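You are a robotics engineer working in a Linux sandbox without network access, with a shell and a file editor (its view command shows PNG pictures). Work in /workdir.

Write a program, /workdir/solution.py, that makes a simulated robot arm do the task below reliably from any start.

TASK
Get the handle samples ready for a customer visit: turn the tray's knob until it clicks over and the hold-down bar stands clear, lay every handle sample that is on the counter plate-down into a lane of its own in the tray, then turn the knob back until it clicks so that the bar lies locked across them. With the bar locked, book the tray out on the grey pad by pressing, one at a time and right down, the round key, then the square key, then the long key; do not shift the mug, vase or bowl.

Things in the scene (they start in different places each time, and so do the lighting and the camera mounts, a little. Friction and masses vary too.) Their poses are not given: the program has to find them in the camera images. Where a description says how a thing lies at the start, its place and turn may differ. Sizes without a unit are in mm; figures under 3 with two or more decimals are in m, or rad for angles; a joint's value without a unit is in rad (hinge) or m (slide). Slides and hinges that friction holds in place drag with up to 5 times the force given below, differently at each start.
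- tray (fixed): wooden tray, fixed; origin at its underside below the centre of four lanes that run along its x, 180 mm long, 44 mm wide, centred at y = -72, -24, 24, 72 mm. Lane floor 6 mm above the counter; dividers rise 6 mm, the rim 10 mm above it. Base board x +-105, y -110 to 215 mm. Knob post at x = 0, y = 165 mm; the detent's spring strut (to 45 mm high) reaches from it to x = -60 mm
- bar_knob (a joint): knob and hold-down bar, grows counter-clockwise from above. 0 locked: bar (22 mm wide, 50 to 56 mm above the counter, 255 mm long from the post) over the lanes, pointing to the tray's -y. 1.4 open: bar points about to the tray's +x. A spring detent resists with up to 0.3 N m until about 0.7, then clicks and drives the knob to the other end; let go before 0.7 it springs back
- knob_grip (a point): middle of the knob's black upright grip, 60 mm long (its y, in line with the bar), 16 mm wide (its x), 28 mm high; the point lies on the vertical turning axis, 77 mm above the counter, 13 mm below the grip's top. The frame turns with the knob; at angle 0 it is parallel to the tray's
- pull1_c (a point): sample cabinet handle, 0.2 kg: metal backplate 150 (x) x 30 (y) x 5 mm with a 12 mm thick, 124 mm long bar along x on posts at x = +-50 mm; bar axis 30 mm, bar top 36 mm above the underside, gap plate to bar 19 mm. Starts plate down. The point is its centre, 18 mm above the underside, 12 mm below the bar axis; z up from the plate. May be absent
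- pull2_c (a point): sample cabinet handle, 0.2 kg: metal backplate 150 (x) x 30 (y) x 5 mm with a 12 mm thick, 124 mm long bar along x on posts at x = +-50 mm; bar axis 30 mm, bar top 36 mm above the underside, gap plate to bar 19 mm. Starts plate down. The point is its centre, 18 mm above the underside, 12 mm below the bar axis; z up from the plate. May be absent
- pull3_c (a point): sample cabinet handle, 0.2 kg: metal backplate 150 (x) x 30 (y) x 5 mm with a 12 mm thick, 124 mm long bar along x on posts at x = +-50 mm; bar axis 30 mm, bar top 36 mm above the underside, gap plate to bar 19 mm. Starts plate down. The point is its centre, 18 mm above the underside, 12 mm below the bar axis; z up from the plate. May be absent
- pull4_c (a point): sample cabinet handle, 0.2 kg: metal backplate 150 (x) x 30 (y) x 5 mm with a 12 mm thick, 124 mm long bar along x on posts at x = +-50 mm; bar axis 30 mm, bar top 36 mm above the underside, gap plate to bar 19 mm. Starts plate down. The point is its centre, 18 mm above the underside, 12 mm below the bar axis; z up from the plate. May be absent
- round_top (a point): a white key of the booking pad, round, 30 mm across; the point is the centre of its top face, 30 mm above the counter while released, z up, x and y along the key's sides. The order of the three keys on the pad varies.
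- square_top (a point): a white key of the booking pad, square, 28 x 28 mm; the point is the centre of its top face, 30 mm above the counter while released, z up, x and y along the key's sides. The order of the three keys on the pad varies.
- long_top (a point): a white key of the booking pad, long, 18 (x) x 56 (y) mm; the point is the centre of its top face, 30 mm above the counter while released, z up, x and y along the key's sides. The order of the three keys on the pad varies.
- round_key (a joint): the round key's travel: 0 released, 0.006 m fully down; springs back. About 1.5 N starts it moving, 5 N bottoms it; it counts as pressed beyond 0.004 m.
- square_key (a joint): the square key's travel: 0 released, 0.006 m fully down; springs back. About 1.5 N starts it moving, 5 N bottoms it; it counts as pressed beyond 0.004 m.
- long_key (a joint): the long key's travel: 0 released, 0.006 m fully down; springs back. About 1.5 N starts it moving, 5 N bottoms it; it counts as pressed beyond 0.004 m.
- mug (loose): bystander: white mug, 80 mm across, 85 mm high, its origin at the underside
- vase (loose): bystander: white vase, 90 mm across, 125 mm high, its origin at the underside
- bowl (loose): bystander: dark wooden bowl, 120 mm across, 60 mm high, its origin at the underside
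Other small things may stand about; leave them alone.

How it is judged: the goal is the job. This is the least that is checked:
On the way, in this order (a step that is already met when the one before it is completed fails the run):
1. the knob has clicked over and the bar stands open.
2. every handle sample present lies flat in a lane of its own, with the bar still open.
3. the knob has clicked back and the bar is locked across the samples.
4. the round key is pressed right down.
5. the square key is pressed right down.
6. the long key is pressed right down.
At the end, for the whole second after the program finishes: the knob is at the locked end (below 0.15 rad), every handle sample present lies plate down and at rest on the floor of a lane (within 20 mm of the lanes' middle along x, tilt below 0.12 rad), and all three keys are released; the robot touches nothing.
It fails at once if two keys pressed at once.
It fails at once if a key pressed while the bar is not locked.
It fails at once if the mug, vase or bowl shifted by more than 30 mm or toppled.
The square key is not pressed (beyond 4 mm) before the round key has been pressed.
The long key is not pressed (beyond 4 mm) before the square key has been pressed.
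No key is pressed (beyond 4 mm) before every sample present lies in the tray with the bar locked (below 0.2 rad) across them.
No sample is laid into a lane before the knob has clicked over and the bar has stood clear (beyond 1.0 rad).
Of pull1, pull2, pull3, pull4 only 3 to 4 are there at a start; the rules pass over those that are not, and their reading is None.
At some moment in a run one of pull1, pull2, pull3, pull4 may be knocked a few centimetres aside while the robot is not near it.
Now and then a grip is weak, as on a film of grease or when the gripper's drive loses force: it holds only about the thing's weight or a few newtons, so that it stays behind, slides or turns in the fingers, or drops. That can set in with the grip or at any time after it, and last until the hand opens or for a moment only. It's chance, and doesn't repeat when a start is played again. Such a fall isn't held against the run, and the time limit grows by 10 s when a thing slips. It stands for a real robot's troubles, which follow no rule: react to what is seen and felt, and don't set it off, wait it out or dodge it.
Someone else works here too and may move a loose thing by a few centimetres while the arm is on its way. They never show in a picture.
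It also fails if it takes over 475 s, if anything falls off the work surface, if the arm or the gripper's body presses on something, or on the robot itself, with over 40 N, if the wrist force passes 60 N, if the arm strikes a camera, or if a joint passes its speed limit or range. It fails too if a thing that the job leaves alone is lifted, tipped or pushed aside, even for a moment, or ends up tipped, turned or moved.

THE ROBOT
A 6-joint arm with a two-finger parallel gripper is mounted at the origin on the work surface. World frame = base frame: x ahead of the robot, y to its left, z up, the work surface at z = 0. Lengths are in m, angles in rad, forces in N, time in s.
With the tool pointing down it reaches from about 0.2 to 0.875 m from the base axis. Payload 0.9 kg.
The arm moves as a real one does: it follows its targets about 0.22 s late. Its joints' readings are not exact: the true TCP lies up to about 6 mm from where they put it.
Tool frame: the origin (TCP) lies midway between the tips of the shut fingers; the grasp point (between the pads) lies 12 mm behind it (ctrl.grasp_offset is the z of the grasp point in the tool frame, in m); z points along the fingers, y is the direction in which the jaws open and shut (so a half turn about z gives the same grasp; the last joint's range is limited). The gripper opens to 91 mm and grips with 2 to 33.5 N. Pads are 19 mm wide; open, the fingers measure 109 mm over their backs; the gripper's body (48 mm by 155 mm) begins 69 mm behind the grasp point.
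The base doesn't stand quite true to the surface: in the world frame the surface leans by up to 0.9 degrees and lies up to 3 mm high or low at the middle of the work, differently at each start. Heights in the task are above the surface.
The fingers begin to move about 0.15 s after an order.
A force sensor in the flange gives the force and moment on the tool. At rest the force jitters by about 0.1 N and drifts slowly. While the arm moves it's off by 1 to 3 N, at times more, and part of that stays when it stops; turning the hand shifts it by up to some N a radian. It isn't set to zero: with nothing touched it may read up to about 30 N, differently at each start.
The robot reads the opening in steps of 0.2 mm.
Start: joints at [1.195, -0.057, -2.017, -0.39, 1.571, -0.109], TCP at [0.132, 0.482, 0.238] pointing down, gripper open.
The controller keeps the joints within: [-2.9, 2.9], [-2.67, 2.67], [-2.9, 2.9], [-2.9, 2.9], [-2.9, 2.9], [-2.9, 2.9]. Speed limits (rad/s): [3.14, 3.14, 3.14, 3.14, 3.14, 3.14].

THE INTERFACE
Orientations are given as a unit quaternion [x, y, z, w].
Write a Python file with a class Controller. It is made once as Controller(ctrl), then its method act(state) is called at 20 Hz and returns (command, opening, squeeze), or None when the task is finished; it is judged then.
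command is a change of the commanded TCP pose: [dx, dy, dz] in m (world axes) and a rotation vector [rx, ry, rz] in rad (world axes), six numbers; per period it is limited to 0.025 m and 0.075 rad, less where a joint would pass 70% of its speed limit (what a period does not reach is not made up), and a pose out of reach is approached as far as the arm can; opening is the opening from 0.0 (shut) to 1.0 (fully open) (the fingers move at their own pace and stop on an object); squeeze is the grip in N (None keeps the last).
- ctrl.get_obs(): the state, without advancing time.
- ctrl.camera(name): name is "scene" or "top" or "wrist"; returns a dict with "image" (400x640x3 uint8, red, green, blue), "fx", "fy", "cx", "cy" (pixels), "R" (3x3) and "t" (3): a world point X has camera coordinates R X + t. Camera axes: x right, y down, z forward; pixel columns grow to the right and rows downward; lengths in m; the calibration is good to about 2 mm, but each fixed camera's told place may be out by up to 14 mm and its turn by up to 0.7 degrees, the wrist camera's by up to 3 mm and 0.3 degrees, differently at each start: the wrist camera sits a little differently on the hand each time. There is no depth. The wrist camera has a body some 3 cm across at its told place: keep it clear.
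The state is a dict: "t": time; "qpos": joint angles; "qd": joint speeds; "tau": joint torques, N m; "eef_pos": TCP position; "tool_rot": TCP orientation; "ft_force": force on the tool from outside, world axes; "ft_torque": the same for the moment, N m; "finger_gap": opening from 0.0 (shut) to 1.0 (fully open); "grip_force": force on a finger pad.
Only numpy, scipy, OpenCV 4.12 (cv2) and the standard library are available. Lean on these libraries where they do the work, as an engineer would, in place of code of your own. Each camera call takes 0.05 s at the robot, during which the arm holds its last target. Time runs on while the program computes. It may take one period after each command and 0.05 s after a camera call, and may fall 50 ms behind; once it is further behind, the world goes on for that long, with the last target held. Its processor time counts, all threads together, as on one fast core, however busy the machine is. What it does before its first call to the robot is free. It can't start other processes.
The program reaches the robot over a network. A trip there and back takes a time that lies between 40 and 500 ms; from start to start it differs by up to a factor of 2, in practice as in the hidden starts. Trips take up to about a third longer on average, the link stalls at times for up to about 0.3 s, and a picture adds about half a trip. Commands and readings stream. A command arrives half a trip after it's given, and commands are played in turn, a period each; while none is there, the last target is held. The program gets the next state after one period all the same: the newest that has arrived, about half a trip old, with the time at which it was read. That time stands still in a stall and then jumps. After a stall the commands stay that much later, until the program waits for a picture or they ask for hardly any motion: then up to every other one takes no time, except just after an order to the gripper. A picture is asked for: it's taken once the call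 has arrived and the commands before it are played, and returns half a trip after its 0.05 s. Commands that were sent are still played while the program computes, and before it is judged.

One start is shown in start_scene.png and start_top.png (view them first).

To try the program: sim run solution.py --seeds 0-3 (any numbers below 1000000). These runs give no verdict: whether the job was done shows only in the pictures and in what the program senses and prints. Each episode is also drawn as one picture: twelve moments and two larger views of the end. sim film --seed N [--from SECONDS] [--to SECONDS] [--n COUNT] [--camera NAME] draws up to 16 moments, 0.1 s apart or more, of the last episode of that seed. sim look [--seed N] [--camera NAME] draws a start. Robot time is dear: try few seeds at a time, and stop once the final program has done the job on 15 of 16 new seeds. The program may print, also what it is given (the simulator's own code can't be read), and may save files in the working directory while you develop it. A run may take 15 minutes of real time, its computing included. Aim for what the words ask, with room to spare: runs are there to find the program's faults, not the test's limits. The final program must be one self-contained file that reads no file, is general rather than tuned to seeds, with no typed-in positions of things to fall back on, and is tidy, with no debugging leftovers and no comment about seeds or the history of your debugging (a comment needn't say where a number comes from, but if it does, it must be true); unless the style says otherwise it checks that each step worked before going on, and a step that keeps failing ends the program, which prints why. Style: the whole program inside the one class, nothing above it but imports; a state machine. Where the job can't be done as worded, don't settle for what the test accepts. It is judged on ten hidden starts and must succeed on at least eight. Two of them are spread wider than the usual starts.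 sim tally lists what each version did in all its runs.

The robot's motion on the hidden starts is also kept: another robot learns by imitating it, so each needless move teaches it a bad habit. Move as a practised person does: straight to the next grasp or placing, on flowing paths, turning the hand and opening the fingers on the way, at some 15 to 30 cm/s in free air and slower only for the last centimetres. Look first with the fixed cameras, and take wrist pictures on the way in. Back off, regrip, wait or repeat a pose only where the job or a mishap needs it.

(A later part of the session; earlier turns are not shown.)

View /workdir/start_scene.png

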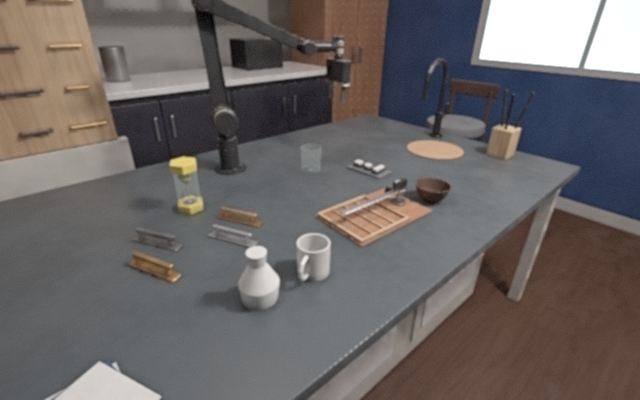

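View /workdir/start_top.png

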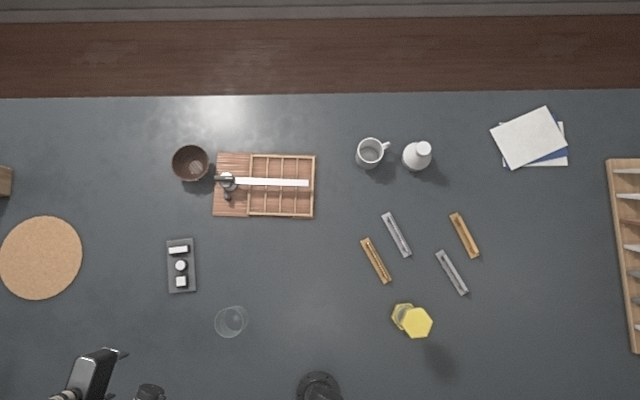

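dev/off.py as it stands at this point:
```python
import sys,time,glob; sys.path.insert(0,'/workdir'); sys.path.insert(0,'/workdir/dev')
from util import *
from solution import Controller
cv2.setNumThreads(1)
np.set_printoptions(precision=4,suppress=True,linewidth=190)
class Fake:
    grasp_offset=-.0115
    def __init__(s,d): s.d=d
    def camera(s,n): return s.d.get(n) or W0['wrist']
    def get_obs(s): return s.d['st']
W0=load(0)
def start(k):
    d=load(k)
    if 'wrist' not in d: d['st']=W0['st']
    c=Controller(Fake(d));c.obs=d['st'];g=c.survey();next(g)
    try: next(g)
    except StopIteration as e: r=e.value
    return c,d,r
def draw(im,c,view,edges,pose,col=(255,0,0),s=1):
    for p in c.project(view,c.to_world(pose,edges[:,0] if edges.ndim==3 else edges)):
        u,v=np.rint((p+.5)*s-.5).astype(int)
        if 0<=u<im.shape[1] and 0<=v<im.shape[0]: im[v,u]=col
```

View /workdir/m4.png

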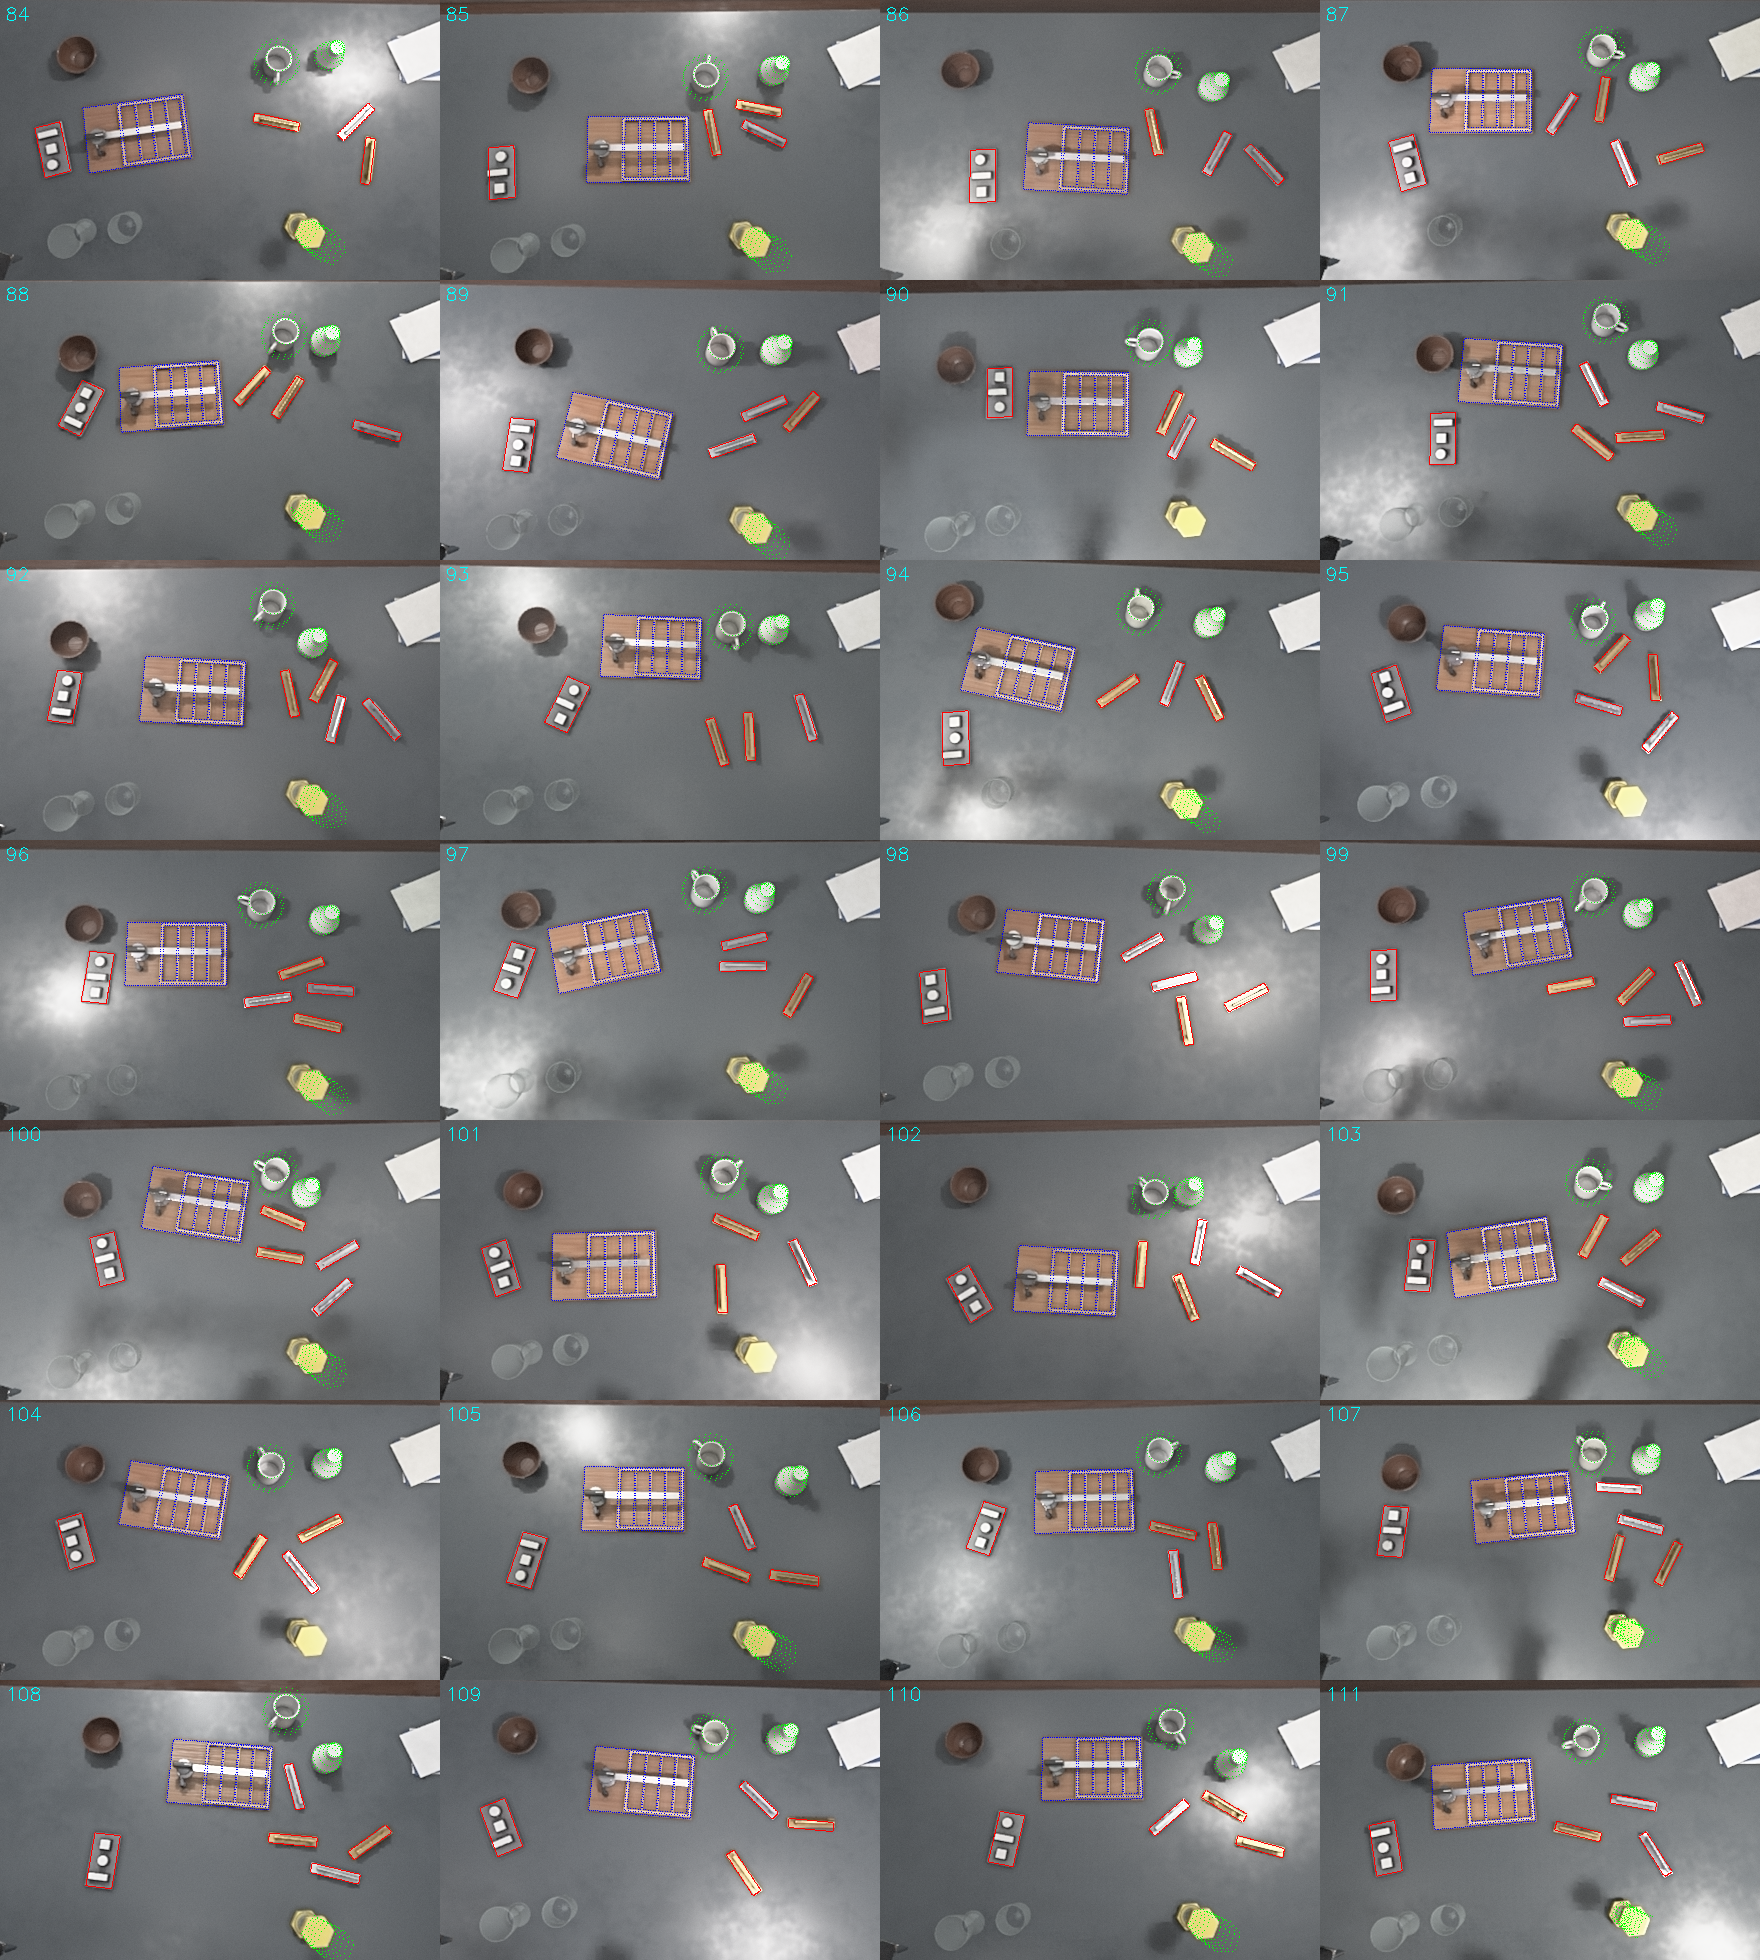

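```bash
cd /workdir/dev; cat > t_wrist.py <<'E'
from off import *
L=[]
for k,f in zip((24,5,37),sorted(glob.glob('../data/p1_*'))):
    c,d,r=start(k);o,log,pics=pickle.load(open(f,'rb'));print('top tray',c.tray)
    for tag,shot,st,p,yaw,op in pics:
        if tag in('top','top2','sc'):continue
        t=time.process_time()
        v=c.make_view(shot,True,op*.091);im=v.image.copy();im[v.clear==0]//=2
        if tag in('knob','knob2','tray'):
            keep=c.tray;c.tray=c.top_tray;ok=c.locate_tray(v,True);print(tag,ok,c.tray,round(c.support(v,c.tray_edges,c.tray),2),c.knob_end(v),end=' ')
            draw(im,c,v,c.tray_edges,c.tray,(0,0,255))
            if tag=='tray':
                print([c.lies_in_lane(v,l) for l in c.LANES],c.find_wrist_samples(v,c.tray,.13,np.radians(np.arange(-90,90,4))),end='')
            if tag!='knob':c.tray=keep
        if tag=='h':
            e=min((c.compose(c.tray,h) for h in c.loose),key=lambda e:np.linalg.norm(e[:2]-p[:2]));h=c.find_sample_near(v,e)
            print(tag,h,'err',(h-e)[:4],c.relative(c.tray,e)[:2],round(c.support(v,c.sample_edges,h),2),end=' ');draw(im,c,v,c.sample_edges,h)
        if tag=='pad':
            e=c.compose(c.tray,c.pad);ks=c.find_keys(v,e);print(tag,[(n,c.relative(e,np.r_[t_,0,0,0])[:3]) for n,t_ in ks],end='')
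            for n,t_ in ks:draw(im,c,v,c.key_edges[n],np.r_[t_-[0,0,.03],e[3:]])
            draw(im,c,v,c.pad_edges,e)
        print(f'{time.process_time()-t:.3f}s')
        if tag!='knob2':L.append(im)
save('../m1.png',grid(L[:12],3));
hs=np.array([cv2.cvtColor(load(k)['top']['image'][285:355,380:440],cv2.COLOR_RGB2HSV).reshape(-1,3) for k in(90,95,101,104,107,111,84)])
for h in hs:
    m=h[(h[:,1]>60)&(h[:,0]<50)];print(len(m),np.percentile(m,[5,50,95],axis=0).T.tolist())
E
OMP_NUM_THREADS=1 OPENBLAS_NUM_THREADS=1 python3 t_wrist.py
```

View /workdir/m1.png

```text
top tray [ 0.4691  0.0767 -0.0241  0.0087  0.      0.    ]
knob True [ 0.4848  0.0652 -0.0181  0.036   0.0573  0.0054] 0.51 0.0 0.044s
knob2 True [ 0.4844  0.0654 -0.0158  0.0357  0.0437  0.0024] 0.52 0.0 0.044s
tray False [ 0.4691  0.0767 -0.0241  0.0087  0.      0.    ] 0.29 0.0 [np.False_, np.False_, np.False_, np.False_] [array([ 0.4553, -0.0228, -0.0599, -1.5548,  0.    ,  0.    ]), array([ 0.4539,  0.1769, -0.0556, -1.5576,  0.    ,  0.    ]), array([ 0.4536,  0.0945, -0.0611, -1.5611,  0.    ,  0.    ]), array([ 0.4918,  0.0765, -0.0195, -1.5624,  0.    ,  0.    ])]0.264s
h [ 0.5847 -0.3321 -0.0017  1.0644  0.0262  0.0512] err [-0.0133 -0.0086  0.0241 -0.0454] [ 0.0994 -0.3925] 0.92 0.024s
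h [ 0.473  -0.3814 -0.0059  0.9079  0.033   0.0471] err [-0.0154 -0.01    0.0138  0.0074] [-0.012  -0.4366] 0.91 0.024s
h [ 0.5639 -0.1222 -0.0556  0.2544  0.0544  0.0186] err [-0.0013 -0.0139 -0.0323 -0.0175] [ 0.0743 -0.1763] 0.83 0.023s
pad []0.045s
top tray [ 0.6353 -0.0247 -0.0304 -0.0933  0.      0.    ]
knob True [ 0.6434 -0.0148 -0.031  -0.0967 -0.0619  0.0234] 0.46 0.0 0.048s
knob2 True [ 0.6434 -0.0149 -0.0278 -0.0954 -0.0555  0.0197] 0.49 0.0 0.043s
tray True [ 0.634  -0.0331 -0.0294 -0.0987 -0.0079  0.0404] 0.5 0.0 [np.False_, np.False_, np.False_, np.False_] [array([ 0.6124,  0.1035, -0.0595,  1.4885, -0.0402, -0.009 ]), array([ 0.5964, -0.0968, -0.0637,  1.4802, -0.0402, -0.009 ]), array([ 0.643 , -0.0564, -0.0071,  1.4831, -0.0402, -0.009 ]), array([ 0.7156, -0.0126, -0.0224,  1.4922, -0.0402, -0.009 ])]0.265s
h [ 0.3769 -0.4377 -0.063   0.1483 -0.0653  0.0107] err [ 0.001  -0.0165 -0.0079  0.0466] [-0.2282 -0.4304] 0.85 0.021s
h [ 0.5253 -0.2298 -0.0876  0.9126 -0.0543 -0.0378] err [ 0.0023 -0.0092 -0.0454  0.0415] [-0.1005 -0.2166] 0.82 0.022s
h [ 0.5267 -0.4795 -0.0418 -1.191  -0.0054  0.0659] err [-0.0017 -0.0129  0.0044  0.0335] [-0.0716 -0.461 ] 0.76 0.022s
pad []0.031s
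top tray [ 0.6637  0.0746 -0.022   0.0928  0.      0.    ]
knob True [ 0.6562  0.0699 -0.0129  0.0854 -0.0158  0.0523] 0.73 0.0 0.044s
knob2 True [ 0.6577  0.0769 -0.0223  0.0733 -0.0441  0.0151] 0.55 0.0 0.042s
tray True [ 0.6526  0.067  -0.0207  0.0747  0.0234  0.0174] 0.62 0.0 [np.False_, np.False_, np.False_, np.False_] [array([ 0.6629,  0.0421, -0.0148, -1.4898,  0.0173, -0.0235]), array([ 0.6027,  0.1968, -0.0732, -1.4916,  0.0173, -0.0235]), array([ 0.6522,  0.1392, -0.0237, -1.4935,  0.0173, -0.0235]), array([ 0.7305,  0.0933, -0.0149, -1.4789,  0.0173, -0.0235])]0.268s
h [ 0.4002 -0.4958 -0.062  -0.8962  0.034   0.0428] err [-0.0015  0.0072 -0.0155 -0.0173] [-0.3029 -0.5499] 0.85 0.025s
h [ 0.5144 -0.2974  0.0001  0.0105 -0.0127  0.0531] err [ 0.0003  0.0027  0.0344 -0.0171] [-0.1735 -0.357 ] 0.87 0.025s
h [ 0.4943 -0.1264 -0.0018 -0.5138  0.0173  0.0518] err [0.0001 0.0028 0.0236 0.0163] [-0.1786 -0.1848] 0.92 0.023s
pad []0.045s
961 [[24.0, 28.0, 29.0], [63.0, 83.0, 94.0], [117.0, 247.0, 253.0]]
712 [[24.0, 27.0, 30.0], [62.0, 69.0, 107.44999999999993], [83.0, 244.5, 255.0]]
675 [[23.0, 26.0, 29.0], [62.0, 72.0, 105.0], [96.7, 231.0, 254.0]]
935 [[23.0, 27.0, 28.0], [64.0, 76.0, 100.0], [92.0, 245.0, 251.0]]
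996 [[24.0, 28.0, 29.0], [65.0, 87.0, 108.25], [100.75, 246.0, 254.0]]
912 [[24.0, 28.0, 29.0], [63.550000000000004, 76.0, 115.0], [73.0, 246.0, 254.0]]
1105 [[23.0, 25.0, 26.0], [66.0, 101.0, 118.0], [92.0, 232.0, 239.0]]
```

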